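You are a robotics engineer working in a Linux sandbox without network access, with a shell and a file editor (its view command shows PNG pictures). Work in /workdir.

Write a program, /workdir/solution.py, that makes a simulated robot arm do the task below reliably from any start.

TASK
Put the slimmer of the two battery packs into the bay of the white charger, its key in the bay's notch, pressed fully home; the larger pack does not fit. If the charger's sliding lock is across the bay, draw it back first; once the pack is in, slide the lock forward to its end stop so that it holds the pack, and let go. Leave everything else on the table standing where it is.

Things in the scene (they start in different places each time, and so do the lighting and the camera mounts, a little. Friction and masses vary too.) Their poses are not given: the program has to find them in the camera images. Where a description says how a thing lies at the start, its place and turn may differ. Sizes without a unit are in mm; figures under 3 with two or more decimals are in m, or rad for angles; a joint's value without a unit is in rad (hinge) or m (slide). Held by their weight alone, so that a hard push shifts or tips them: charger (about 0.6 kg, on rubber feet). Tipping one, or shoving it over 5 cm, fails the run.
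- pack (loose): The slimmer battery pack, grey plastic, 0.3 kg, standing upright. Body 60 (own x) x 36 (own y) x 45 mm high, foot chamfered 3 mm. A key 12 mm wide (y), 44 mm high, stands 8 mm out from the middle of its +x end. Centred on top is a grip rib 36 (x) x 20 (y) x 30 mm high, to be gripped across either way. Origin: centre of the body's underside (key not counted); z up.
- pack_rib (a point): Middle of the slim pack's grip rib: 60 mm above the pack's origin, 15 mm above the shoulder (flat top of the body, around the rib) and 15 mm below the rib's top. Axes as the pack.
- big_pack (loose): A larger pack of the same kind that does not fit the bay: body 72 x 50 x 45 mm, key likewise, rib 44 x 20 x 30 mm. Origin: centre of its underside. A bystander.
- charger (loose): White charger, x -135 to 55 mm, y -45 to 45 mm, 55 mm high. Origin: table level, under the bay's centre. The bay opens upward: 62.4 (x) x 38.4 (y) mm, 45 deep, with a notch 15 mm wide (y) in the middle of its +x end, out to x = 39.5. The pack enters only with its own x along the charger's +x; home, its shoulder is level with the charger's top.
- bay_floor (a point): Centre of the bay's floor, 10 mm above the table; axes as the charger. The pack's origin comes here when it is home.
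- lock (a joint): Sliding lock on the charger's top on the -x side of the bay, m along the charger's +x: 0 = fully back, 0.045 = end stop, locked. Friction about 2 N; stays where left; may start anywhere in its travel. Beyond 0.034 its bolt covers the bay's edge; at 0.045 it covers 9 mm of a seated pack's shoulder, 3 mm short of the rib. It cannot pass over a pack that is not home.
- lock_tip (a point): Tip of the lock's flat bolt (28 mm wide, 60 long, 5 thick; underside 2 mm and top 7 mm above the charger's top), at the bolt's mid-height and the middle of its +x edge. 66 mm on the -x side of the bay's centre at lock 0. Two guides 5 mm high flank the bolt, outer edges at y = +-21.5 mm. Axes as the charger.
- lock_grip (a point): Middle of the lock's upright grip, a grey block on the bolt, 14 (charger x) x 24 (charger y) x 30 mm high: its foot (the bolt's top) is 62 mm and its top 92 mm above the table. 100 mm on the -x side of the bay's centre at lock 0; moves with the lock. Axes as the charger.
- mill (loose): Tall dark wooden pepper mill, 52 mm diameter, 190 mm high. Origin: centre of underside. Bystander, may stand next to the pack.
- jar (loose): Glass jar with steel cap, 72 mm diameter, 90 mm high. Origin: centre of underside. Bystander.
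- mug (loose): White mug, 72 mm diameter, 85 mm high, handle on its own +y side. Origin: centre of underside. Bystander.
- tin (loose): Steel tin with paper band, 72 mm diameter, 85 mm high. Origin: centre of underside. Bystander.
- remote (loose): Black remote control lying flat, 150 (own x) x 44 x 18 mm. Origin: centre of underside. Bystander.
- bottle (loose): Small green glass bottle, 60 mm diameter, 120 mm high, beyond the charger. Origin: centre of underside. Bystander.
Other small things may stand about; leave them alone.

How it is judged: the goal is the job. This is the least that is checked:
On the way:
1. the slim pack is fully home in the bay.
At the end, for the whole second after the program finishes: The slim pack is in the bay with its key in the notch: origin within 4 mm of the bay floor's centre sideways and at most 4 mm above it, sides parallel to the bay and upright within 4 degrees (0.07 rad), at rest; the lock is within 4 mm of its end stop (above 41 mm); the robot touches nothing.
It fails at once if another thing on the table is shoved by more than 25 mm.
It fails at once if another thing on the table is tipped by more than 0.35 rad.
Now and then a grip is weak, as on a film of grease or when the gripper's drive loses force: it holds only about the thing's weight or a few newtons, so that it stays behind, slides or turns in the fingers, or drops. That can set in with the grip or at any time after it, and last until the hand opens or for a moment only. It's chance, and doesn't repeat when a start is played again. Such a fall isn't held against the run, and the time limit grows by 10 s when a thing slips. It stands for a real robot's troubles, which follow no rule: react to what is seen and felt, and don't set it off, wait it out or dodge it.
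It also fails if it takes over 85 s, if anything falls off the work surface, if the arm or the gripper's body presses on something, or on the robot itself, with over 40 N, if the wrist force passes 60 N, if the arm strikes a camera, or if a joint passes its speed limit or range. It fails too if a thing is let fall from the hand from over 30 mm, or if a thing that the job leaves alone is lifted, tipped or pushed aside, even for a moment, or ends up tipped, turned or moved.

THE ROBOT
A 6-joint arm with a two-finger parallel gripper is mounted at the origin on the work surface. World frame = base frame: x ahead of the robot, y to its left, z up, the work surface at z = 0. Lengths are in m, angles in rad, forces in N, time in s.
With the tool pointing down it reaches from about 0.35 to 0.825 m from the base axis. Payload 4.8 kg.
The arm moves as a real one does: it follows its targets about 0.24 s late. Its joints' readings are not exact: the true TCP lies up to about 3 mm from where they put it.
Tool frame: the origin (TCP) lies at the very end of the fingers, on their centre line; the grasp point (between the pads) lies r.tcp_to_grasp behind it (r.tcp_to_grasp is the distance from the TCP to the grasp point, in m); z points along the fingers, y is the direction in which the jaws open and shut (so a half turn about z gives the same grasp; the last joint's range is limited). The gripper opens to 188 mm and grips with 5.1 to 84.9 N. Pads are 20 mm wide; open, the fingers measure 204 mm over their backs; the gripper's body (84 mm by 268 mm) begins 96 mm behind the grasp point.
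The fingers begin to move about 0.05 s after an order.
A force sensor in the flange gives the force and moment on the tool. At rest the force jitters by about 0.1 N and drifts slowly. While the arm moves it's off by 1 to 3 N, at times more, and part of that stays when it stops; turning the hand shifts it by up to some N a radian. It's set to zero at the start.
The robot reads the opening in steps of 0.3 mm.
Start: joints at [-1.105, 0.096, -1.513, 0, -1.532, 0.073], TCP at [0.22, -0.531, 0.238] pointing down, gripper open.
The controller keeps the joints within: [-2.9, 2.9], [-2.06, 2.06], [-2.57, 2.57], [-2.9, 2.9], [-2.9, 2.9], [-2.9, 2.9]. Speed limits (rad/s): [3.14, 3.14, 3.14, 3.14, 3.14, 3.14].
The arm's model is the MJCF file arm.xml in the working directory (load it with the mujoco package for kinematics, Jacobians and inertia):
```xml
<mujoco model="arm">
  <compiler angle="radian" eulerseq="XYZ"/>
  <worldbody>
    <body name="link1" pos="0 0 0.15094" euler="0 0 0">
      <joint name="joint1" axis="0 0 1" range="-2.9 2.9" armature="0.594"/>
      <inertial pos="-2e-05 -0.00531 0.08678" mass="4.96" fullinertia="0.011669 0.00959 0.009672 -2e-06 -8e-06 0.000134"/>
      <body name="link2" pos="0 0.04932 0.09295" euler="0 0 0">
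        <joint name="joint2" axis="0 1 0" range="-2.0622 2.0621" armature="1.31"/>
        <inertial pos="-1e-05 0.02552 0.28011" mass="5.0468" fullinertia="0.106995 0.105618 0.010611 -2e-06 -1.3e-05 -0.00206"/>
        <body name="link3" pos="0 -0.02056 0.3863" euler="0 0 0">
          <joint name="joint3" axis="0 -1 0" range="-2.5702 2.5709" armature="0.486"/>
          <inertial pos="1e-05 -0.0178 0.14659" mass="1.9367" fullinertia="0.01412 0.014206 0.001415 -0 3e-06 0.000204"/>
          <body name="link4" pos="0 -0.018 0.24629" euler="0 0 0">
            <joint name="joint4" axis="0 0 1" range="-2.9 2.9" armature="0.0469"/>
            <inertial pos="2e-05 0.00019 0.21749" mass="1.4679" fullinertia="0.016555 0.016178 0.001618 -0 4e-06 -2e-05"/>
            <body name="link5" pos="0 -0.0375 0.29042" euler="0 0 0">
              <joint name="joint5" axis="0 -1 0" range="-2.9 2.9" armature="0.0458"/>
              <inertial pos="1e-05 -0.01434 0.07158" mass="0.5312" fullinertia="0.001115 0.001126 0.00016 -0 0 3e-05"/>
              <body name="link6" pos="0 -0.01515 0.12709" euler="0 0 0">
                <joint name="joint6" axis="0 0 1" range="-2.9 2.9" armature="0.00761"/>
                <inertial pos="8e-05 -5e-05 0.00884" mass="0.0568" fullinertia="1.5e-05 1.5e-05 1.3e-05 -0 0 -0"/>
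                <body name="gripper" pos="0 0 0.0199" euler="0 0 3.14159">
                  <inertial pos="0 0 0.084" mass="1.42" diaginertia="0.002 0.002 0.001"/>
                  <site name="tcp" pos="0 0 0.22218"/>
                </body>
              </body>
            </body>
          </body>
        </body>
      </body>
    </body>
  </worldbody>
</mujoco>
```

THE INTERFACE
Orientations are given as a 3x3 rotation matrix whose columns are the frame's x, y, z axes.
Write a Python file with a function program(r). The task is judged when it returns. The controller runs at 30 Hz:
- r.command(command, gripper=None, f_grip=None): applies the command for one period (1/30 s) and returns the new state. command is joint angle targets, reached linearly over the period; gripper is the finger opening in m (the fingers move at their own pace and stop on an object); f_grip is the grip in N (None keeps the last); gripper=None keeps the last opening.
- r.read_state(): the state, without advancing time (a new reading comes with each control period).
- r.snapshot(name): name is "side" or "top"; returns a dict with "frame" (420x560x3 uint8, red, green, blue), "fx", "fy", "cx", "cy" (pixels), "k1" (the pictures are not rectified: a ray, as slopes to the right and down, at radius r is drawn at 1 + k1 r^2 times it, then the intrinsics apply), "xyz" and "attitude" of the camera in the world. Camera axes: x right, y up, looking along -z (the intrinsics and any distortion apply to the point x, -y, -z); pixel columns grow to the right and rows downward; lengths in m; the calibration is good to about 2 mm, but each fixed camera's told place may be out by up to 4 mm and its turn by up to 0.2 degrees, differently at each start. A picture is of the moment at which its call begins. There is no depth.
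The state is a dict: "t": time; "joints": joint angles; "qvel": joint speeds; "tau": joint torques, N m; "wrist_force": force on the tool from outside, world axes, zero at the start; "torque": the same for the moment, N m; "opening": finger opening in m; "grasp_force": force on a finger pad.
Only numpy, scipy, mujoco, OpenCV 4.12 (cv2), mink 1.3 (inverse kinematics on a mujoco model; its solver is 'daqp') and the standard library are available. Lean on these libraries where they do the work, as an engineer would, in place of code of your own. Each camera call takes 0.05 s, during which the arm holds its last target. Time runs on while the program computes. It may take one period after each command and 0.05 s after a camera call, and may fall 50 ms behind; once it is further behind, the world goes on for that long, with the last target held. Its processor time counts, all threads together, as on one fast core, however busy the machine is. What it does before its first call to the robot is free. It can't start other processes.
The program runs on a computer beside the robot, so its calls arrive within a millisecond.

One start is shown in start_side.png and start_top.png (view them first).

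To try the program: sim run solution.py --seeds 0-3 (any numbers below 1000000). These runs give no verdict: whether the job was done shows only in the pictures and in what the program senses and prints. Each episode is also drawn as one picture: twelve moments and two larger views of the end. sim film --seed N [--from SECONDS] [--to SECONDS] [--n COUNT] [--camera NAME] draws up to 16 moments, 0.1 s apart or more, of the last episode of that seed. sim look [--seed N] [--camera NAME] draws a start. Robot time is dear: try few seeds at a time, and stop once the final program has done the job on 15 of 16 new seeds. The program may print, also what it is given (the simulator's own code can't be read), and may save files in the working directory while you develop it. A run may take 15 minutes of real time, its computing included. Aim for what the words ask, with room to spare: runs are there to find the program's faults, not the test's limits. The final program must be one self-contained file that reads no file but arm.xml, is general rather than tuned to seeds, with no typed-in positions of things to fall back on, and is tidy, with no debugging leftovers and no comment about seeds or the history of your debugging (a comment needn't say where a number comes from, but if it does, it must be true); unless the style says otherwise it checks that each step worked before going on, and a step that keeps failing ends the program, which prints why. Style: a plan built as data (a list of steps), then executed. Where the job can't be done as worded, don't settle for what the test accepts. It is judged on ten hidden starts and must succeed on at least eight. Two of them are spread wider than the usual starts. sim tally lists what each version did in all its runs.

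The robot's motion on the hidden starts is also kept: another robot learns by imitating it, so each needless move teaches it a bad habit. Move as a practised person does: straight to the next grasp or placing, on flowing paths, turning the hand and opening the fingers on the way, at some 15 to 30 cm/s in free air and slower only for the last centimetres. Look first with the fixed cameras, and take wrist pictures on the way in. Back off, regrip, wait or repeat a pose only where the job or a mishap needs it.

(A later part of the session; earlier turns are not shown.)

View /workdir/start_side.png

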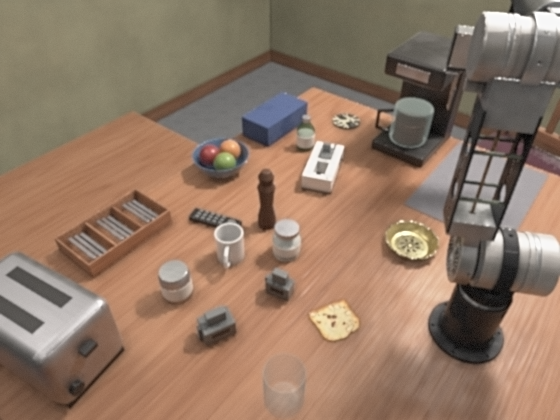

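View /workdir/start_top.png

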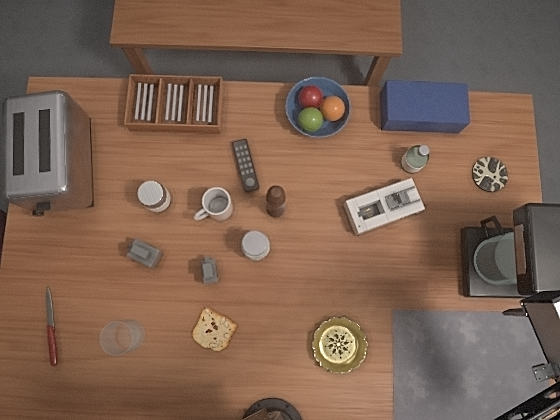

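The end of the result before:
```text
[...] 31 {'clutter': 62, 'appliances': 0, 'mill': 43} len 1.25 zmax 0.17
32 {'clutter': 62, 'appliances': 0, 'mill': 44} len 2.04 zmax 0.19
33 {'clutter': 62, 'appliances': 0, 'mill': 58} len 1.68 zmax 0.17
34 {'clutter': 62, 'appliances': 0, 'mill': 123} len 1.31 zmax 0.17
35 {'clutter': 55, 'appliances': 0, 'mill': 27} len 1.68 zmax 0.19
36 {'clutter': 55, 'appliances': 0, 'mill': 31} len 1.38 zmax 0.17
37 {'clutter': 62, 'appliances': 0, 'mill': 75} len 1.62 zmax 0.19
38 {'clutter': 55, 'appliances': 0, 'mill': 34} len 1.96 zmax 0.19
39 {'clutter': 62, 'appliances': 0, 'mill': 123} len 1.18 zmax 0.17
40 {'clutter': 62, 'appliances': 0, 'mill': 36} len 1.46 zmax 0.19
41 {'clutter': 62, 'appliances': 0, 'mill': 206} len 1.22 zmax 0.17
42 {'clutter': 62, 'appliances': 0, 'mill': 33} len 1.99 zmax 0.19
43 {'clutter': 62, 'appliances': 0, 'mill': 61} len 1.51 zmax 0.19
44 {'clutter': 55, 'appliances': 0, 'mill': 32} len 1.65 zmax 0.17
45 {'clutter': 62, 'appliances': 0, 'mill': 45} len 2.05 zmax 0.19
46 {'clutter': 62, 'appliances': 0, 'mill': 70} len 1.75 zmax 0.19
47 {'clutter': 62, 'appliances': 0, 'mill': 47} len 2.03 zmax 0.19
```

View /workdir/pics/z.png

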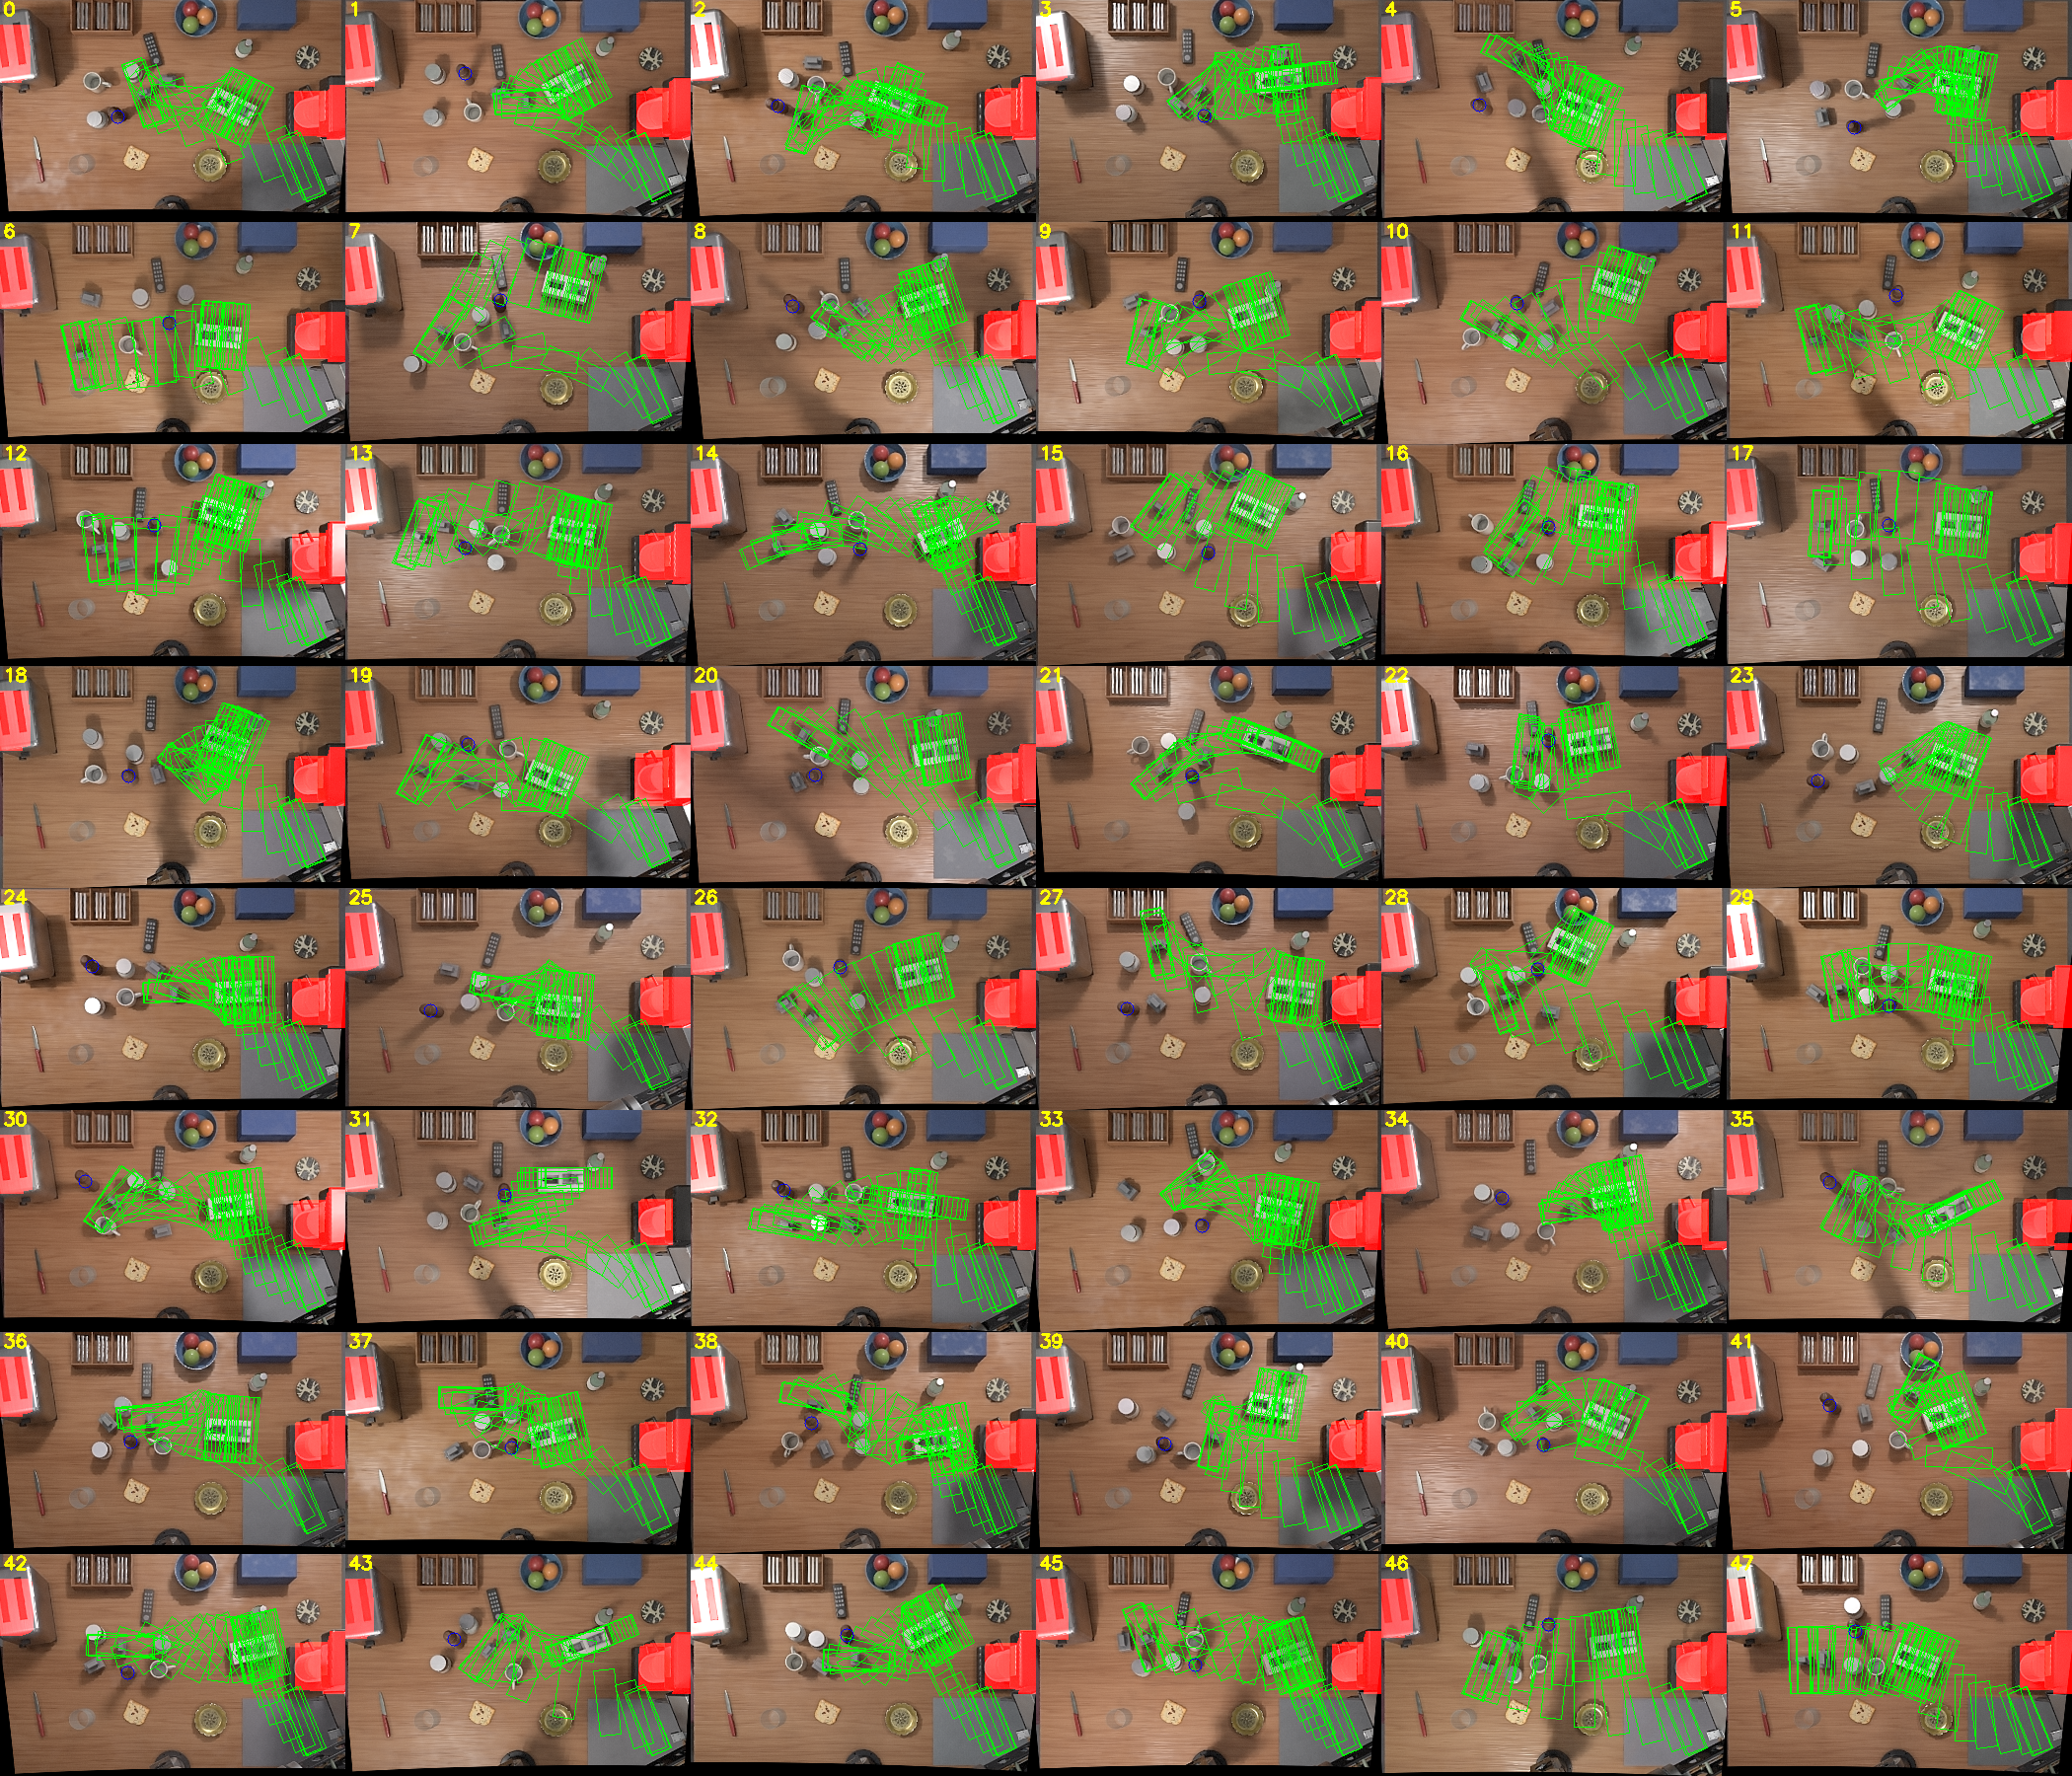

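```bash
cd /workdir && cp solution.py dev/v22_debug.py && sed -i '/print("lock"/d;/print("  seen"/d;/print("inserted"/d;/print("overhang"/d;/print("found"/d' solution.py && grep -n "print(" solution.py; awk 'length>120{print FNR": "length}' solution.py; sed -n '/^# -* the arm/,$p' solution.py
```

```text
1161:        print(f"{r.read_state()['t']:5.1f} s: {step.name}")
1168:                print(f"Giving up at '{step.name}': {mishap}.")
1172:            print(f"         mishap: {mishap}")
1174:    print("Done: the pack is home and the lock is at its end stop.")
495: 121
496: 122
508: 131
553: 137
764: 132
791: 127
794: 126
855: 127
# ---------------------------------------------------------------- the arm

def wrist_angle(pose):
    return np.arctan2(pose[1], pose[0]) - pose[3]


def laps(pose):
    """The pose with each number of whole turns that the wrist's range allows."""
    return [turned for k in range(-2, 3) if abs(wrist_angle(turned := pose + 2 * np.pi * k * YAW)) < 2.72]


def within_lean(pose):
    return rotation(pose)[2, 2] > 0.65


class Arm:
    """Follows hand poses, leading the drives to take back part of their lag."""
    DOWN = np.diag([1.0, -1.0, -1.0])
    LEAD, FLANGE, JOINT_SPEED = 0.10, 0.222, 1.9

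    def __init__(self, robot):
        self.model = mink.Configuration(mujoco.MjModel.from_xml_path("arm.xml"))
        self.limits = self.model.model.jnt_range[:, 1] - 0.04
        self.task = mink.FrameTask("tcp", "site", position_cost=1.0, orientation_cost=0.3)
        self.robot, self.state = robot, robot.read_state()
        self.joints, self.opening, self.grip = self.state["joints"], self.state["opening"], None
        self.wrenches = deque([np.zeros(6)] * 12, maxlen=12)
        self.target = self.measured()
        self.velocity = np.zeros_like(self.target)

    def pose_at(self, joints):
        self.model.update(joints)
        tcp = self.model.get_transform_frame_to_world("tcp", "site")
        return pose_from(tcp.translation(), tcp.rotation().as_matrix() @ self.DOWN, joints[0] - joints[5])

    def joints_for(self, pose, near, rounds=2):
        self.model.update(near)
        turn = mink.SO3.from_matrix(rotation(pose) @ self.DOWN)
        self.task.set_target(mink.SE3.from_rotation_and_translation(turn, pose[:3]))
        for _ in range(rounds):
            self.model.integrate_inplace(mink.solve_ik(self.model, [self.task], 1.0, "daqp", 1e-6), 1.0)
        return self.model.q

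    def can_reach(self, pose):
        near = np.array([np.arctan2(pose[1], pose[0]), 0.3, -1.6, 0, -1.3, wrist_angle(pose)])
        joints = self.joints_for(pose, near, 10)
        return all(abs(joints) < self.limits - 0.03) and distance(self.pose_at(joints), pose, 6) < 0.002

    def measured(self):
        return self.pose_at(self.robot.read_state()["joints"])

    def wrench(self, ticks, ago=0):
        """Mean force and moment over some recent periods."""
        return np.mean(list(self.wrenches)[::-1][ago:ago + ticks], 0)

    def force(self, ticks, ago=0):
        return self.wrench(ticks, ago)[:3]

    def resistance(self, wrench, direction):
        """The force against the fingertips' level motion that both the force and the steadier moment bear out."""
        lever = -self.FLANGE * rotation(self.target)[:, 2]
        from_moment = ([wrench[4], -wrench[3]] + wrench[2] * lever[:2]) / lever[2]
        return min(-wrench[:2] @ direction[:2], -from_moment @ direction[:2])

    def still_wrench(self):
        for _ in range(6):
            self.step(self.target)
        return self.wrench(5)

    def step_time(self):
        """The time from the end of the last step to the end of the next."""
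        return self.robot.read_state()["t"] - self.state["t"] + PERIOD

    def step(self, pose):
        """Aim at the pose for one period."""
        elapsed = self.step_time()
        joints = self.joints_for(pose, self.joints)
        command = np.clip(joints + self.LEAD * (joints - self.joints) / elapsed, -self.limits, self.limits)
        self.joints, self.velocity, self.target = joints, (pose - self.target) / elapsed, pose
        self.state = self.robot.command(command, self.opening, self.grip)
        self.wrenches.append(np.r_[self.state["wrist_force"], self.state["torque"]])

    def follow(self, path, watch=None, speed=0.30):
        """Run along the path; tells whether its end was reached without coming down on something.

        `watch` is called each period, and a mishap that it raises brakes the arm.
        """
        (pose_at, duration), clock, pace = timed(path, speed), 0, 1
        while clock < duration:
            advance, joints = pace * min(self.step_time(), 2.5 * PERIOD), self.joints
            clock = min(clock + advance, duration)
            self.step(pose_at(clock))
            pace = 1 / max(1, abs(self.joints - joints).max() / advance / self.JOINT_SPEED)
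            if self.force(1)[2] - self.force(4, ago=6)[2] > 12 and self.velocity[2] < 0:
                self.step(self.measured())
                return False
            try:
                if watch:
                    watch()
            except Mishap:
                for _ in range(4):
                    self.step(self.target + 0.55 * PERIOD * self.velocity)
                raise
        return True

    def line(self, goal, speed=0.15):
        return self.follow(np.linspace(self.target, goal, 21), speed=speed)

    def hold(self, until, longest):
        """Stay until the condition is met; tells whether it was."""
        for _ in range(round(longest / PERIOD)):
            if until():
                return True
            self.step(self.target)
        return until()

    def settle(self, tolerance, longest):
        self.hold(lambda: distance(self.measured(), self.target) < tolerance, longest)

    def ease_off(self, share):
        """Take back a share of the depth by which the target lies below the hand."""
        self.step(self.target + share * (self.measured() - self.target) * Z)

    def touch_down(self, lowest_z, force, speed):
        """Go down until something bears this force, or to the lowest height."""
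        resting = self.force(4)
        while self.target[2] > lowest_z and (self.force(2) - resting)[2] < force:
            self.step(self.target - min(speed * PERIOD, self.target[2] - lowest_z + 1e-6) * Z)
        if self.target[2] > lowest_z:
            self.ease_off(0.5)
        self.settle(0.002, 0.15)

    def open_to(self, opening):
        self.opening = opening
        if not self.hold(lambda: self.state["opening"] > opening - 0.008, 0.8):
            raise Mishap("the fingers do not open")


# ---------------------------------------------------------------- the job

class Job:
    """What is known about the scene, and the steps that change it.

    `charger` is in the frame of the arm's joint readings, `charger_seen` in that of the side camera.
    """
    TIP_CLEARANCE, HOVER, GRIP = 0.005, 0.020, 70.0
    LOCK_IN_THE_WAY, FINGER_GAP = 0.028, 0.007
    BEARING_FORCE, STOP_FORCE, RIM_FORCE, SEATING_FORCE = 12.0, 4.0, 10.5, 14.0
    SIDE_CAMERA_SHARE = 0.35

    def __init__(self, robot):
        self.robot, self.arm = robot, Arm(robot)
        self.held = self.leave_by = None
        self.start, self.pack_above_home = self.arm.target, 0.0

    # ----- looking

    def look(self):
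        """Take a picture with each camera and find the charger in them."""
        self.top, self.side = View(self.robot, "top"), View(self.robot, "side")
        self.charger_from_top, self.charger_seen = find_charger(self.top, self.side)
        self.shift = (self.charger_seen - self.charger_from_top) * (X + Y)
        self.charger = self.charger_from_top + self.SIDE_CAMERA_SHARE * self.shift

    def survey(self):
        self.look()
        self.first_top, self.first_side = (self.top, self.charger_from_top), (self.side, self.charger_seen.copy())
        self.first_place, self.key_evidence = find_pack(self.top, self.side, self.shift)
        self.pack = self.first_place + self.SIDE_CAMERA_SHARE * self.shift
        self.mill = find_mill(self.top, self.side)
        self.obstacles = Obstacles(self.top, self.mill, self.pack, self.charger)

    def side_offset(self):
        return (self.charger_seen - self.charger) * (X + Y)

    def occluders(self, view, hand, target):
        """The bodies that may hide the target from the side camera: fingers, gripper and a nearer mill."""
        gap, hand = self.arm.state["opening"] / 2, hand + self.side_offset()
        parts = [at_heights(rectangle(-0.014, 0.014, k * (gap - 0.001), k * (gap + 0.011)), -0.002, FINGER_LENGTH) for k in (-1, 1)]
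        bodies = [to_world(points, hand) for points in (*parts, GRIPPER_BODY)]
        if distance(self.mill, view.eye, 2) < distance(target, view.eye, 2):
            bodies.append(at_heights(self.mill + rectangle(-1, 1, -1, 1) * 0.9 * MILL_RADIUS, 0, MILL_HEIGHT))
        return bodies

    def sight_charger(self, view, hidden):
        """Follow any shift of the charger since it was last seen."""
        patch = Patch(view, CHARGER.placed(self.charger_seen), hidden=hidden)
        _, seen = patch.fit(CHARGER, self.charger_seen, CHARGER_STEPS[:3], 5)
        moved = seen - self.charger_seen
        self.charger, self.charger_seen = self.charger + moved * (X + Y + (abs(moved[3]) > 0.025) * YAW), seen
        return patch

    def sight_held_pack(self, with_charger):
        """Improve the side camera's offset and the pack's place along the pads from one picture."""
        hand, view = self.arm.measured(), View(self.robot, "side")
        pack = compose(hand, self.held) + self.side_offset()
        hidden = self.occluders(view, hand, pack)
        if with_charger:
            self.sight_charger(view, [BIG.placed(pack), *hidden])
        patch = Patch(view, SLIM.placed(pack), 8, hidden, with_charger_moved(*self.first_side, self.charger_seen))
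        toward = make_pose((view.eye - pack[:3])[:2] / distance(view.eye, pack, 2))
        across = toward[0] * Y - toward[1] * X
        along_pads = (rotation(pack) @ self.along_pads[:3])[:2]
        drift = 0.004 * distance(pack, self.charger_seen)
        pack = pack + across * min(np.arange(-9, 10, 2) * MM, key=lambda s: patch.compare(SLIM, pack + s * across))
        for axis, shifts, noise in ((toward, np.arange(-14, 15, 2) * MM, 1.2 * MM), (across, np.arange(-3, 4) * MM, 0.7 * MM)):
            mismatch = np.array([patch.compare(SLIM, pack + s * axis) for s in shifts])
            surprise = (pack - compose(hand, self.held) - self.side_offset()) @ axis + shifts
            pack = pack + axis * shifts[self.learn(np.r_[axis[:2], along_pads @ axis[:2]], surprise, mismatch, noise + drift)]
        turned = patch.fit(SLIM, compose(pack, np.pi * YAW), ON_TABLE[:2], 1)[0]
        self.key_evidence += turned - patch.compare(SLIM, pack)

    def learn(self, row, surprise, mismatch, noise):
        """Kalman update from a scan of the mismatch along one direction. Returns the likeliest entry."""
        gain = self.doubt @ row
        spread = row @ gain + noise ** 2
        cost = np.minimum(mismatch - mismatch.min(), 60) / 5 + surprise ** 2 / spread / 2
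        weight = np.exp(cost.min() - cost)
        mean = np.average(surprise, weights=weight)
        left = min(np.average((surprise - mean) ** 2, weights=weight), spread)
        change = gain * mean / spread
        self.doubt = self.doubt - np.outer(gain, gain) * (spread - left) / spread ** 2
        self.charger = self.charger - make_pose(change[:2])
        self.held = compose(self.held, change[2] * self.along_pads)
        return cost.argmin()

    # ----- moving

    def travel(self, goal, opening, watch=None):
        """Move the hand in one arc to the goal, setting the fingers once they are clear; tells whether it arrived."""
        arm, start = self.arm, self.arm.target
        self.obstacles.place_charger(self.charger)
        path = plan_path(start, goal, self.obstacles, hand_outline(max(opening, 0.03), self.held), self.leave_by)
        clear_at = 0 if self.leave_by is None else start[2] + 0.033
        self.leave_by = 0 * X

        def on_the_way():
            if arm.measured()[2] > clear_at:
                arm.opening = opening
            if watch:
                watch()
        return arm.follow(path, on_the_way)

    def shut_fingers_pose(self, x_of, z, reach):
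        """A clear pose over the charger's centre line; x_of(half the shut fingers' length along it) gives x."""
        options = []
        for quarter, pitch in product(range(4), (0, -0.25, 0.25)):
            half = FINGER_THICKNESS if quarter % 2 else PAD_HALF_WIDTH + 0.03 * abs(pitch)
            local = make_pose((x_of(half), 0), z + PAD_HALF_WIDTH * abs(pitch), quarter * np.pi / 2, pitch)
            for pose in laps(compose(self.charger, local)):
                crowding = self.obstacles.crowding(np.array([pose, pose + reach]), GRIPPER_BODY).max()
                options.append((abs(pose[3] - self.arm.target[3]) + 10 * abs(pitch) + 0.8 * crowding, pose))
        return lowest(options)[1]

    def withdraw(self):
        self.arm.line(self.arm.target + 0.06 * Z + 2 * self.leave_by, speed=0.2)

    # ----- the lock

    def lock_in_the_way(self):
        return self.charger[6] > self.LOCK_IN_THE_WAY

    def slide_lock(self, end):
        """Slide the lock with shut fingers on its bolt, bearing down so that the charger does not slide instead.

        Returns by how much it fell short of the expected stroke and whether a stop was felt.
        """
        arm, direction, lock = self.arm, 1 if end else -1, self.charger[6]
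        forward, stroke = direction * make_pose(rotation(self.charger)[:2, 0]), abs(end - lock)
        start = self.shut_fingers_pose(lambda half: LOCK_GRIP_X + lock - direction * (LOCK_GRIP_HALF + self.FINGER_GAP + half),
                                       BOLT_TOP, stroke * forward)
        if not self.travel(start + 0.002 * Z, 0.0):
            raise LockMisread("the fingers came down on the lock's grip")
        resting, speed, gone, bearing, stopped = arm.wrench(3), 0, 0, False, False
        deadline = arm.state["t"] + 6
        while not stopped and gone < stroke + self.FINGER_GAP + 0.008 and arm.state["t"] < deadline:
            load = (arm.wrench(2) - resting)[2]
            if not bearing and load > 0.4 * self.BEARING_FORCE:
                bearing, start = True, arm.measured()
            sinking = (0.0009 if bearing else 0.0018) * (self.BEARING_FORCE - load)
            if bearing:
                speed = min(speed + 0.3 * PERIOD, np.clip(5 * (stroke - gone), 0.018, 0.07))
            arm.step(arm.target + PERIOD * (speed * forward - sinking * Z))
            gone = (arm.target - start) @ forward
            stopped = gone > 0.002 and arm.resistance(arm.wrench(2) - resting, forward) > self.STOP_FORCE
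        short = stroke - (arm.measured() - start) @ forward
        self.leave_by = -0.008 * forward
        self.charger[6] = self.charger_seen[6] = end
        return short, stopped

    def draw_lock_back(self):
        short, stopped = self.slide_lock(0)
        if not stopped or short > 0.012:
            raise LockMisread("the lock did not come to its rear stop")

    def slide_lock_forward(self):
        short, stopped = self.slide_lock(LOCK_TRAVEL)
< truncated lines 310-329 >
...tinue
            grasp[2] = max(grasp[2], self.TIP_CLEARANCE + PAD_HALF_WIDTH * abs(np.sin(grasp[4])))
            home = compose(self.charger + BAY_FLOOR * Z, on_pack) if within_lean(on_pack) else grasp
            cost = 1.5 * (quarter % 2) + 6 * lean + 30 * (lean > 0.5) + 30 * (lean > 1)
            crowding = self.obstacles.crowding(np.array([grasp, home]), hand_outline(width + 0.026))
            if 0.5 < lean < 1 and grasp[2] < CHARGER_TOP and crowding[0] > 4:
                continue
            cost += 1.5 * crowding.sum()
            options += [(cost + 0.3 * abs(a[3] - self.arm.target[3]) + 0.6 * abs(b[3] - a[3]), a, b, width)
                        for a, b in product(laps(grasp), laps(home))]
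        for _, grasp, home, width in sorted(options, key=lambda option: option[0]):
            if self.arm.can_reach(grasp) and self.arm.can_reach(home):
                return grasp, width
        raise Mishap("the pack cannot be reached as it lies")

    def reach_for_pack(self):
        grasp, self.rib_width = self.choose_grasp()
        arm, opening = self.arm, self.rib_width + 0.026
        if distance(grasp, arm.target, 2) < 0.012 and abs(grasp[3] - arm.target[3]) < 0.3:
            arm.open_to(opening)
            arrived, self.leave_by = arm.line(grasp), 0 * X
        else:
            arrived = self.travel(grasp, opening)
        if not arrived:
            raise PackLost("the fingers came down on something")
        arm.settle(0.004, 0.4)

    def grip_pack(self):
        arm = self.arm
        arm.opening, arm.grip = 0.0, self.GRIP
        arm.hold(lambda: arm.state["grasp_force"] > 0.5 * self.GRIP or arm.state["opening"] < 0.005, 0.5)
        if abs(arm.state["opening"] - self.rib_width) > 0.004:
            raise PackLost(f"the fingers shut to {arm.state['opening'] / MM:.0f} mm, which is not the rib")
        self.held = compose(inverse(arm.measured()), self.pack)
        self.held[1] = 0  # the jaws centre the pack
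        self.along_pads = X if self.rib_width < 0.03 else Y
        self.doubt = np.diag([4 * MM, 4 * MM, 3.5 * MM]) ** 2
        self.rim_touches, self.nudge = 0, 0 * X

    def mind_the_pack(self):
        """If the fingers have shut on nothing, raise the mishap that fits where the pack was lost."""
        if self.arm.state["opening"] > self.rib_width - 0.006:
            return
        foot, self.held = compose(self.arm.measured(), self.held), None
        if distance(foot, self.pack, 2) < 0.02 and foot[2] < self.pack[2] + 0.08:
            raise PackStayed("the pack slipped out as it was lifted")
        self.pack[:2] = foot[:2]
        if distance(foot, self.charger, 2) < 0.015 and foot[2] < CHARGER_TOP - 0.018:
            self.pack_above_home = foot[2] - BAY_FLOOR
            raise NotHome("the pack slipped out in the bay")
        raise PackLost("the pack was dropped")

    def over_bay(self, height):
        """The hand pose that has the held pack's foot over the bay, at this height above the table."""
        poses = laps(compose(self.charger + self.nudge + height * Z, inverse(self.held)))
        if not poses or not within_lean(self.held):
            raise BadHold("the pack cannot be brought to the bay as it is held")
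        return min(poses, key=lambda pose: abs(pose[3] - self.arm.target[3]))

    def carry_pack(self):
        """Carry the pack to above the bay, minding the grip and taking pictures of it on the way."""
        arm, goal = self.arm, self.over_bay(CHARGER_TOP + self.HOVER)
        whole = distance(arm.target, goal)
        pictures = [whole - 0.04] * int(whole > 0.11) + [0.14] * int(whole > 0.24) + [0.03]  # distances left to go
        grips = deque([self.GRIP] * 3, maxlen=3)

        def watch():
            self.mind_the_pack()
            hand = arm.measured()
            grips.append(arm.state["grasp_force"])
            if max(grips) < 0.4 * self.GRIP and distance(hand, goal) > 0.05:
                raise WeakGrip(f"the grip fell to {grips[-1]:.0f} N")
            if pictures and distance(hand, goal) < pictures[0]:
                pictures.pop(0)
                self.sight_held_pack(with_charger=not pictures)
        if not self.travel(goal, 0.0, watch):
            raise (OnTheRim if distance(arm.target, goal, 2) < 0.015 else BadHold)("the pack came down on something")
        if self.key_evidence < 0:
            self.held, self.key_evidence = compose(self.held, np.pi * YAW), 20 - self.key_evidence
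            raise KeyReversed("the key is at the other end")

    def insert_pack(self):
        """Line up while sinking, ease past the rim yielding to side forces, and press until the floor bears."""
        arm, home, depth = self.arm, self.over_bay(BAY_FLOOR), CHARGER_TOP - BAY_FLOOR
        resting, speed, pressed, entering = arm.force(3), 0, 0, False
        deadline = arm.state["t"] + 8
        while pressed < 4 and arm.state["t"] < deadline and (above := arm.target[2] - home[2]) > -0.015:
            self.mind_the_pack()
            force, hand = arm.force(2) - resting, arm.measured()
            off, sunk = distance(hand, home, 2), home[2] + depth - hand[2]
            if sunk < 0.006 and force[2] > self.RIM_FORCE:
                raise OnTheRim("the pack has met the rim")
            entering = entering or sunk > -0.002 or force[2] > 4
            if entering:
                sideways = make_pose(0.0007 * (force[:2] - np.clip(force[:2], -2, 2)))
                wanted = 0.018 if sunk < 0.004 else np.clip(6 * above, 0.016, 0.06)
            else:
                sideways = 7 * (home - arm.target) * (1 - Z)
                wanted = np.clip(5 * (above - depth), 0.018, 0.05) * (0.3 if off > 0.001 + 0.3 * (above - depth) else 1)
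            speed = min(speed + 0.3 * PERIOD, wanted, 0.002 * (self.SEATING_FORCE - force[2]) if force[2] > 4 else 1)
            arm.step(arm.target + PERIOD * (sideways - speed * Z))
            pressed = pressed + 1 if force[2] > 0.7 * self.SEATING_FORCE else 0
        hand = arm.measured()
        above = hand[2] - home[2]
        self.pack_above_home = max(above, 0)
        if above > depth - 0.018:
            raise OnTheRim(f"the pack stopped {above / MM:.0f} mm above the floor")
        self.charger[:2] = self.pack[:2] = compose(hand, self.held)[:2]
        if above > 0.005 or pressed < 4:
            raise NotHome(f"the pack stopped {above / MM:.0f} mm above the floor")

    def let_go(self):
        self.arm.ease_off(1)
        self.arm.open_to(self.rib_width + 0.014)
        self.held = None

    # ----- after a mishap

    def shift_off_the_rim(self):
        """Lift the pack off, and aim away from where the moment at the wrist says that it touched."""
        arm = self.arm
        arm.ease_off(0.35)
        pressing, hand = arm.still_wrench(), arm.measured()
        foot = compose(hand, self.held)
        if foot[2] > CHARGER_TOP + 0.003:  # it hangs lower in the fingers than was thought
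            foot[2] = CHARGER_TOP
            self.held = compose(inverse(hand), foot)
        arm.step(hand)
        arm.line(hand + (CHARGER_TOP + 0.010 - foot[2]) * Z)
        arm.settle(0.003, 0.6)
        self.rim_touches += 1
        if self.rim_touches > 4:
            raise BadHold("the pack keeps meeting the rim")
        force, moment = np.split(pressing - arm.still_wrench(), 2)
        flange = to_world(arm.FLANGE * Z[:3], hand)
        lever = (CHARGER_TOP - flange[2]) * force[:2] + [-moment[1], moment[0]]
        turn = rotation(self.charger)[:2, :2]
        overhang = turn @ ((flange[:2] + lever / max(force[2], 5) - foot[:2]) @ turn / [0.030, 0.018])
        to_pack = np.column_stack([np.eye(2), (rotation(foot) @ self.along_pads[:3])[:2]])
        away = -(to_pack @ self.doubt @ to_pack.T + self.rim_touches * MM ** 2 * np.eye(2)) @ overhang
        self.nudge = self.nudge + make_pose(0.005 * away / np.linalg.norm(away))

    def press_pack_home(self):
        """Press on the rib with shut fingers and feel how high it stands."""
        home = self.shut_fingers_pose(lambda half: 0, BAY_FLOOR + RIB_TOP, 0 * X)
        if self.travel(home + (self.pack_above_home + 0.010) * Z, 0.0):
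            self.arm.touch_down(home[2] - 0.012, 0.8 * self.SEATING_FORCE, 0.03)
        above = self.arm.measured()[2] - home[2]
        if abs(above) > 0.005:
            raise PackLost(f"the pack's rib is {above / MM:.0f} mm from where it is when home")

    def choose_resting_place(self):
        """The pack's pose on a free spot nearby, and the hand's: standing if it can be righted.

        Otherwise it lies with its rib sideways to the arm, and with room beyond the rib for a leaning hand.
        """
        arm, options = self.arm, []
        posture = 0 * X if within_lean(self.held) else self.pack * (PITCH + ROLL)
        for spot, yaw in product(self.obstacles.free_places(arm.target), np.arange(16) * np.pi / 8):
            place = resting_at(np.append(spot, 0), posture + yaw * YAW)
            rib = rotation(place)[:2, 2]
            past_rib = make_pose(spot + 0.10 * rib, -0.05, np.arctan2(rib[1], rib[0]))
            cost = 30 * max(-rib @ spot, rib @ spot - 0.3, 0) + 5 * distance(place, arm.target, 2)
            cost += 4 * (rib @ rib) * self.obstacles.crowding(np.array([past_rib]), GRIPPER_BODY)[0]
            options += [(cost + abs(hand[3] - arm.target[3]), place, hand)
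                        for hand in laps(compose(place, inverse(self.held)))]
        for _, place, hand in sorted(options, key=lambda option: option[0]):
            if arm.can_reach(hand):
                return place, hand
        raise Mishap("there is nowhere to set the pack down")

    def set_pack_down(self):
        """Put the pack back where it was or, once under way, on the nearest free spot."""
        arm, goal = self.arm, compose(self.pack, inverse(self.held))
        if distance(arm.target, goal, 2) > 0.025 or not within_lean(self.held):
            self.pack, goal = self.choose_resting_place()
            in_the_open = arm.target[2] > 0.1 and distance(arm.target, self.charger, 2) > 0.08
            self.leave_by = None if in_the_open else 0 * X
            self.travel(goal + 0.02 * Z, 0.0, self.mind_the_pack)
        else:
            self.mind_the_pack()
            arm.line(arm.target + (goal - arm.target) * (X + Y) + min(goal[2] + 0.02 - arm.target[2], 0) * Z)
        arm.touch_down(goal[2], 8, 0.04)

    def glance_at_pack(self):
        """Correct the place of a pack that stayed behind, from the side camera."""
        self.arm.opening = self.rib_width + 0.026
        hand, view = self.arm.measured(), View(self.robot, "side")
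        guess = self.pack + (1 - self.SIDE_CAMERA_SHARE) * self.shift
        _, seen = Patch(view, BIG.placed(guess), 4, self.occluders(view, hand, guess)).fit(SLIM, guess, ON_TABLE, 10)
        if distance(seen, guess) > 0.012 or abs(seen[3] - guess[3]) > 0.3:
            raise PackLost("the pack has moved")
        self.pack = self.pack + 0.7 * (seen - guess)
        self.leave_by = None

    def step_aside(self):
        """Swing the arm back to the side where it started, out of both cameras' way."""
        arm = self.arm
        if arm.state["opening"] > 0.005:
            arm.open_to(min(arm.state["opening"] + 0.012, 0.1))
        aside = make_pose(0.42 * self.start[:2] / np.linalg.norm(self.start[:2]), 0.2)
        aside[3] = wrist_angle(aside) - np.clip(wrist_angle(arm.target), -2.6, 2.6)
        if not self.travel(aside, arm.opening):
            raise Mishap("the hand met something on its way")
        self.leave_by = None

    def find_pack_again(self):
        charger = self.charger_from_top
        bare = [with_charger_moved(*self.first_top, charger), with_charger_moved(*self.first_side, self.charger_seen)]
        spot = find_newcomer(self.top, self.first_top[0], bare[0], self.first_place, charger, self.pack)
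        room = at_heights(spot[:2] + rectangle(-1, 1, -1, 1) * 0.05, spot[2], spot[2] + 0.07)
        above = Patch(self.top, room, 2, backdrop=bare[0] if spot[2] else None)
        aslant = Patch(self.side, room + self.shift[:3], 2, backdrop=bare[1] if spot[2] else None)
        fits = [fit_resting_pack(above, aslant, self.shift, spot)]
        if distance(spot, charger, 2) < 0.04:
            fits.append(fit_sunk_pack(above, aslant, self.shift, charger))
        self.pack, self.key_evidence = lowest(fits)[1] + self.SIDE_CAMERA_SHARE * self.shift, 20
        if distance(self.pack, self.charger + BAY_FLOOR * Z) < 0.018:
            self.pack_above_home = 0.018
            raise NotHome("the pack is in the bay")


# ---------------------------------------------------------------- the plan

Step = namedtuple("Step", "name action when", defaults=[None])
Remedy = namedtuple("Remedy", "steps resume_at tries")  # resume_at None: at the step that failed

SURVEY = Step("survey the table", Job.survey)
UNLOCK = Step("draw the lock back", Job.draw_lock_back, when=Job.lock_in_the_way)
REACH = Step("reach for the pack", Job.reach_for_pack)
GRIP = Step("grip the pack", Job.grip_pack)
CARRY = Step("carry the pack to the bay", Job.carry_pack)
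INSERT = Step("insert the pack", Job.insert_pack)
LET_GO = Step("let go", Job.let_go, when=lambda job: job.held is not None)
LOCK_UP = Step("slide the lock forward", Job.slide_lock_forward)
WITHDRAW = Step("withdraw", Job.withdraw)
SET_DOWN = Step("set the pack down", Job.set_pack_down)
LOOK_AGAIN = [Step("step aside", Job.step_aside), Step("look again", Job.look)]
FIND = Step("find the pack", Job.find_pack_again)

PLAN = [SURVEY, UNLOCK, REACH, GRIP, CARRY, INSERT, LET_GO, LOCK_UP, WITHDRAW]
REMEDIES = {
    WeakGrip: Remedy([SET_DOWN, LET_GO], REACH, 4),
    PackStayed: Remedy([Step("look at the pack", Job.glance_at_pack)], REACH, 3),
    PackLost: Remedy([*LOOK_AGAIN, FIND], UNLOCK, 3),
    KeyReversed: Remedy([], CARRY, 2),
    OnTheRim: Remedy([Step("shift off the rim", Job.shift_off_the_rim)], INSERT, 10),
    BadHold: Remedy([SET_DOWN, LET_GO, *LOOK_AGAIN, FIND], UNLOCK, 2),
    NotHome: Remedy([LET_GO, Step("press the pack home", Job.press_pack_home)], LOCK_UP, 3),
    LockMisread: Remedy(LOOK_AGAIN, None, 2),
}


def program(r):
    job, to_do, mishaps = Job(r), list(PLAN), Counter()
    while to_do:
        step = to_do.pop(0)
        if step.when and not step.when(job):
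            continue
        print(f"{r.read_state()['t']:5.1f} s: {step.name}")
        try:
            step.action(job)
        except Mishap as mishap:
            remedy = REMEDIES.get(type(mishap))
            mishaps[type(mishap)] += 1
            if remedy is None or mishaps[type(mishap)] > remedy.tries:
                print(f"Giving up at '{step.name}': {mishap}.")
                if job.leave_by is not None:
                    job.withdraw()
                return
            print(f"         mishap: {mishap}")
            to_do = remedy.steps + PLAN[PLAN.index(remedy.resume_at or step):]
    print("Done: the pack is home and the lock is at its end stop.")
```

```bash
cd /workdir && export OMP_NUM_THREADS=1 && python - <<'E'
s=open('solution.py').read()
def rep(a,b,n=1):
    global s
    assert s.count(a)==n,(s.count(a),a); s=s.replace(a,b)
s=s.replace("self.GRIP","self.GRIP_FORCE")
rep('''    `charger` is in the frame of the arm's joint readings, `charger_seen` in that of the side camera.
    """
    TIP_CLEARANCE, HOVER, GRIP = 0.005, 0.020, 70.0
    LOCK_IN_THE_WAY, FINGER_GAP = 0.028, 0.007
    BEARING_FORCE, STOP_FORCE, RIM_FORCE, SEATING_FORCE = 12.0, 4.0, 10.5, 14.0
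    SIDE_CAMERA_SHARE = 0.35
''','''    charger, pack: poses in the frame of the arm's joint readings.
    charger_from_top, charger_seen: the charger's pose as the top and the side camera have it.
    held: the pack's pose in the hand, or None.
    doubt: covariance of the side camera's offset (x, y) and of the held pack's place along the pads.
    key_evidence: how much better the pictures fit the key's assumed end than the other.
    leave_by: the lean with which the hand is to rise from where it is, or None if it is in the open.
    """
    TIP_CLEARANCE = 0.005  # of the fingertips above the pack's shoulder
    HOVER = 0.020  # of the carried pack above the charger
    FINGER_GAP = 0.007  # between the fingers on the bolt and the lock's grip
    LOCK_IN_THE_WAY = 0.028  # a little short of where the bolt covers the bay
    SIDE_CAMERA_SHARE = 0.35  # its weight where the two cameras disagree
    GRIP_FORCE, RIM_FORCE, SEATING_FORCE = 70.0, 10.5, 14.0
    BEARING_FORCE, STOP_FORCE = 12.0, 4.0  # down on the bolt, and against it at a stop
''')
rep('''        parts = [at_heights(rectangle(-0.014, 0.014, k * (gap - 0.001), k * (gap + 0.011)), -0.002, FINGER_LENGTH) for k in (-1, 1)]
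        bodies = [to_world(points, hand) for points in (*parts, GRIPPER_BODY)]''','''        finger = at_heights(rectangle(-0.014, 0.014, gap - 0.001, gap + 0.011), -0.002, FINGER_LENGTH)
        bodies = [to_world(points, hand) for points in (finger, finger * [1, -1, 1], GRIPPER_BODY)]''')
rep('''* YAW), seen
        return patch
''','''* YAW), seen
''')
rep('''        for axis, shifts, noise in ((toward, np.arange(-14, 15, 2) * MM, 1.2 * MM), (across, np.arange(-3, 4) * MM, 0.7 * MM)):
''','''        scans = (toward, np.arange(-14, 15, 2) * MM, 1.2 * MM), (across, np.arange(-3, 4) * MM, 0.7 * MM)
        for axis, shifts, noise in scans:
''')
rep('''            pack = pack + axis * shifts[self.learn(np.r_[axis[:2], along_pads @ axis[:2]], surprise, mismatch, noise + drift)]
''','''            likeliest = self.learn(np.r_[axis[:2], along_pads @ axis[:2]], surprise, mismatch, noise + drift)
            pack = pack + axis * shifts[likeliest]
''')
rep('''        start = self.shut_fingers_pose(lambda half: LOCK_GRIP_X + lock - direction * (LOCK_GRIP_HALF + self.FINGER_GAP + half),
                                       BOLT_TOP, stroke * forward)
''','''        behind_grip = LOCK_GRIP_X + lock - direction * (LOCK_GRIP_HALF + self.FINGER_GAP)
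        start = self.shut_fingers_pose(behind_grip, -direction, BOLT_TOP, stroke * forward)
''')
rep('''    def shut_fingers_pose(self, x_of, z, reach):
        """A clear pose over the charger's centre line; x_of(half the shut fingers' length along it) gives x."""''','''    def shut_fingers_pose(self, x, side, z, stroke):
        """A pose on the charger's centre line, at x or just to one side (+1, -1) of it, that is clear for the stroke."""''')
rep("make_pose((x_of(half), 0)","make_pose((x + side * half, 0)")
rep("pose + reach]","pose + stroke]")
rep("shut_fingers_pose(lambda half: 0, BAY","shut_fingers_pose(0, 0, BAY")
rep("on the nearest free spot.\"\"\"","on a free spot nearby.\"\"\"")
rep('''            if 0.5 < lean < 1 and grasp[2] < CHARGER_TOP and crowding[0] > 4:
                continue
''','''            if 0.5 < lean < 1 and grasp[2] < CHARGER_TOP and crowding[0] > 4:
                continue  # no room to come in low and aslant
''')
rep('''def within_lean(pose):
''','''def within_lean(pose):
    """Whether the pose leans no further than the hand may."""
''')
open('solution.py','w').write(s)
E
awk 'length>120{print FNR": "$0}' solution.py; sed -n 485,565p solution.py; python - <<'E'
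import ast,re
src=open('/workdir/solution.py').read(); t=ast.parse(src)
names=set()
for n in ast.walk(t):
    if isinstance(n,(ast.FunctionDef,ast.ClassDef)): names.add(n.name)
    elif isinstance(n,ast.Name) and isinstance(n.ctx,ast.Store): names.add(n.id)
    elif isinstance(n,ast.Attribute) and isinstance(n.ctx,ast.Store): names.add(n.attr)
    elif isinstance(n,ast.alias): names.add(n.asname or n.name)
    elif isinstance(n,ast.arg): names.add(n.arg)
print([n for n in names if len(re.findall(r'\b%s\b'%n,src))<2])
E
```

```text
495:         clutter = (top.plan(grey, 0.07) > 0.5) & (np.linalg.norm(GRID - pack[:2], axis=-1) > 0.052) & (to_charger > 0.02)
496:         steel_or_black = np.uint8((abs(top.grey - 0.8) < 0.55) & ((grey > 0.5) | (top.bright < 1.1)) | (top.bright < 0.3))
508:         self.kinds["lock"] = distance_to_rectangle(pose, grip - LOCK_GRIP_HALF, grip + LOCK_GRIP_HALF, 0.025), LOCK_GRIP_TOP, 0.015
553:     for extra, bulge, corner in product((0, 0.02, 0.04, 0.06, 0.09, 0.13, 0.19), (0, -0.08, 0.08, -0.17, 0.17, -0.3, 0.3), (0.25, 0.08)):
840:         """A pose on the charger's centre line, at x or just to one side (+1, -1) of it, that is clear for the stroke."""
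    return distance_to_rectangle(pose, -0.135, 0.055, 0.045)


class Obstacles:
    """What stands on the table: for each kind a plan of distances, a height and a wanted margin."""
    CLUTTER_HEIGHT, APPLIANCE_HEIGHT = 0.095, 0.36
    INNER_REACH, OUTER_REACH = 0.35, 0.80

    def __init__(self, top, mill, pack, charger):
        grey, to_charger = grey_things(top), distance_to_charger(charger)
        clutter = (top.plan(grey, 0.07) > 0.5) & (np.linalg.norm(GRID - pack[:2], axis=-1) > 0.052) & (to_charger > 0.02)
        steel_or_black = np.uint8((abs(top.grey - 0.8) < 0.55) & ((grey > 0.5) | (top.bright < 1.1)) | (top.bright < 0.3))
        bulky = top.plan(cv2.morphologyEx(steel_or_black, cv2.MORPH_CLOSE, np.ones((9, 9))), 0.04) > 0.5
        bulky = cv2.morphologyEx(np.uint8(bulky & (to_charger > 0.02)), cv2.MORPH_OPEN, np.ones((31, 31))) > 0
        bulky &= (GRID[..., 0] > self.INNER_REACH - 0.02) & (GRID[..., 0] < self.OUTER_REACH)
        self.kinds = {"clutter": (distance_transform_edt(~clutter) * CELL, self.CLUTTER_HEIGHT, 0.025),
                      "appliances": (distance_transform_edt(~bulky) * CELL, self.APPLIANCE_HEIGHT, 0.030),
                      "mill": (np.linalg.norm(GRID - mill, axis=-1) - MILL_RADIUS, MILL_HEIGHT, 0.035)}
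        self.place_charger(charger)

    def place_charger(self, pose):
        grip = LOCK_GRIP_X + pose[6]
        self.kinds["charger"] = distance_to_charger(pose), 0.058, 0.015
        self.kinds["lock"] = distance_to_rectangle(pose, grip - LOCK_GRIP_HALF, grip + LOCK_GRIP_HALF, 0.025), LOCK_GRIP_TOP, 0.015

    def free_places(self, near):
        """The spots nearest to `near` that have room for the pack and the hand: just enough, more and plenty."""
        room = np.min([plan - (0 if height < 0.15 else 0.10) for plan, height, _ in self.kinds.values()], 0)
        room *= (GRID[..., 0] > self.INNER_REACH) & (np.linalg.norm(GRID, axis=-1) < self.OUTER_REACH - 0.08)
        return [spots[np.linalg.norm(spots - near[:2], axis=1).argmin()]
                for wanted in (0.07, 0.095, 0.12) if len(spots := GRID[room > wanted])]

    def crowding(self, poses, outline):
        """For each pose of the hand, the squared centimetres by which it comes inside the margins."""
        points = np.einsum("nij,kj->nki", rotation(poses), outline) + poses[:, None, :3]
        cells = np.clip(np.round((points[..., :2] - GRID[0, 0]) / CELL).astype(int), 0, np.array(GRID.shape[:2]) - 1)
        gaps = [np.maximum(plan[cells[..., 0], cells[..., 1]], points[..., 2] - height).min(1) - margin
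                for plan, height, margin in self.kinds.values()]
        radius = np.linalg.norm(poses[:, :2], axis=1)
        gaps += [radius - self.INNER_REACH, self.OUTER_REACH - radius]
        return ((np.minimum(gaps, 0) / 0.01) ** 2).sum(0)


GRIPPER_BODY = np.vstack([at_heights(list(product((-0.042, 0, 0.042), np.linspace(-0.134, 0.134, 9))), FINGER_LENGTH),
                          at_heights(list(product((-0.030, 0.030), np.linspace(-0.134, 0.134, 7))), 0.16, 0.21),
                          [[-0.060, 0, 0.12]]])


def hand_outline(opening, held=None):
    """Points on the gripper's body, on the fingers and on the held pack."""
    reach = opening / 2 + FINGER_THICKNESS
    points = [GRIPPER_BODY, at_heights(rectangle(-PAD_HALF_WIDTH, PAD_HALF_WIDTH, -reach, reach), 0, 0.05)]
    if held is not None:
        points.append(to_world(at_heights(list(product((-0.030, 0, 0.038), (-0.018, 0.018))), 0, PACK_HEIGHT), held))
    return np.vstack(points)


def plan_path(start, goal, obstacles, outline, leave_by):
    """The shortest clear arc that comes down on the goal.

    It first rises, leaning by `leave_by`; if that is None the hand is in the open and sets off directly.
    """
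    chord = goal - start
    span = np.linalg.norm(chord[:2])
    sideways = (chord[0] * Y - chord[1] * X) / max(span, 1e-6)
    knots = np.r_[0, 0, 0, np.linspace(0, 1, 7), 1, 1, 1]
    weights = BSpline.design_matrix(np.linspace(0, 1, 61), knots, 3).toarray()
    options = []
    for extra, bulge, corner in product((0, 0.02, 0.04, 0.06, 0.09, 0.13, 0.19), (0, -0.08, 0.08, -0.17, 0.17, -0.3, 0.3), (0.25, 0.08)):
        leave, arrive = start, goal + (0.04 + extra) * Z
        if leave_by is not None:
            leave = start + 2 * leave_by + max(0.04, arrive[2] - start[2]) * Z
        across = [leave + share * (arrive - leave) + bend * bulge * min(span, 0.5) * sideways
                  for share, bend in ((corner, 0.7), (0.5, 1), (1 - corner, 0.7))]
        path = weights @ np.array([start, (start + leave) / 2, leave, *across, arrive, (arrive + goal) / 2, goal])
        lengths = np.linalg.norm(np.diff(path[::2, :3], axis=0), axis=1)
        options.append((lengths.sum(), path, lengths))
    best = np.inf, None
    for length, path, lengths in sorted(options, key=lambda option: option[0]):
        if length > best[0]:
            break
['program']
```

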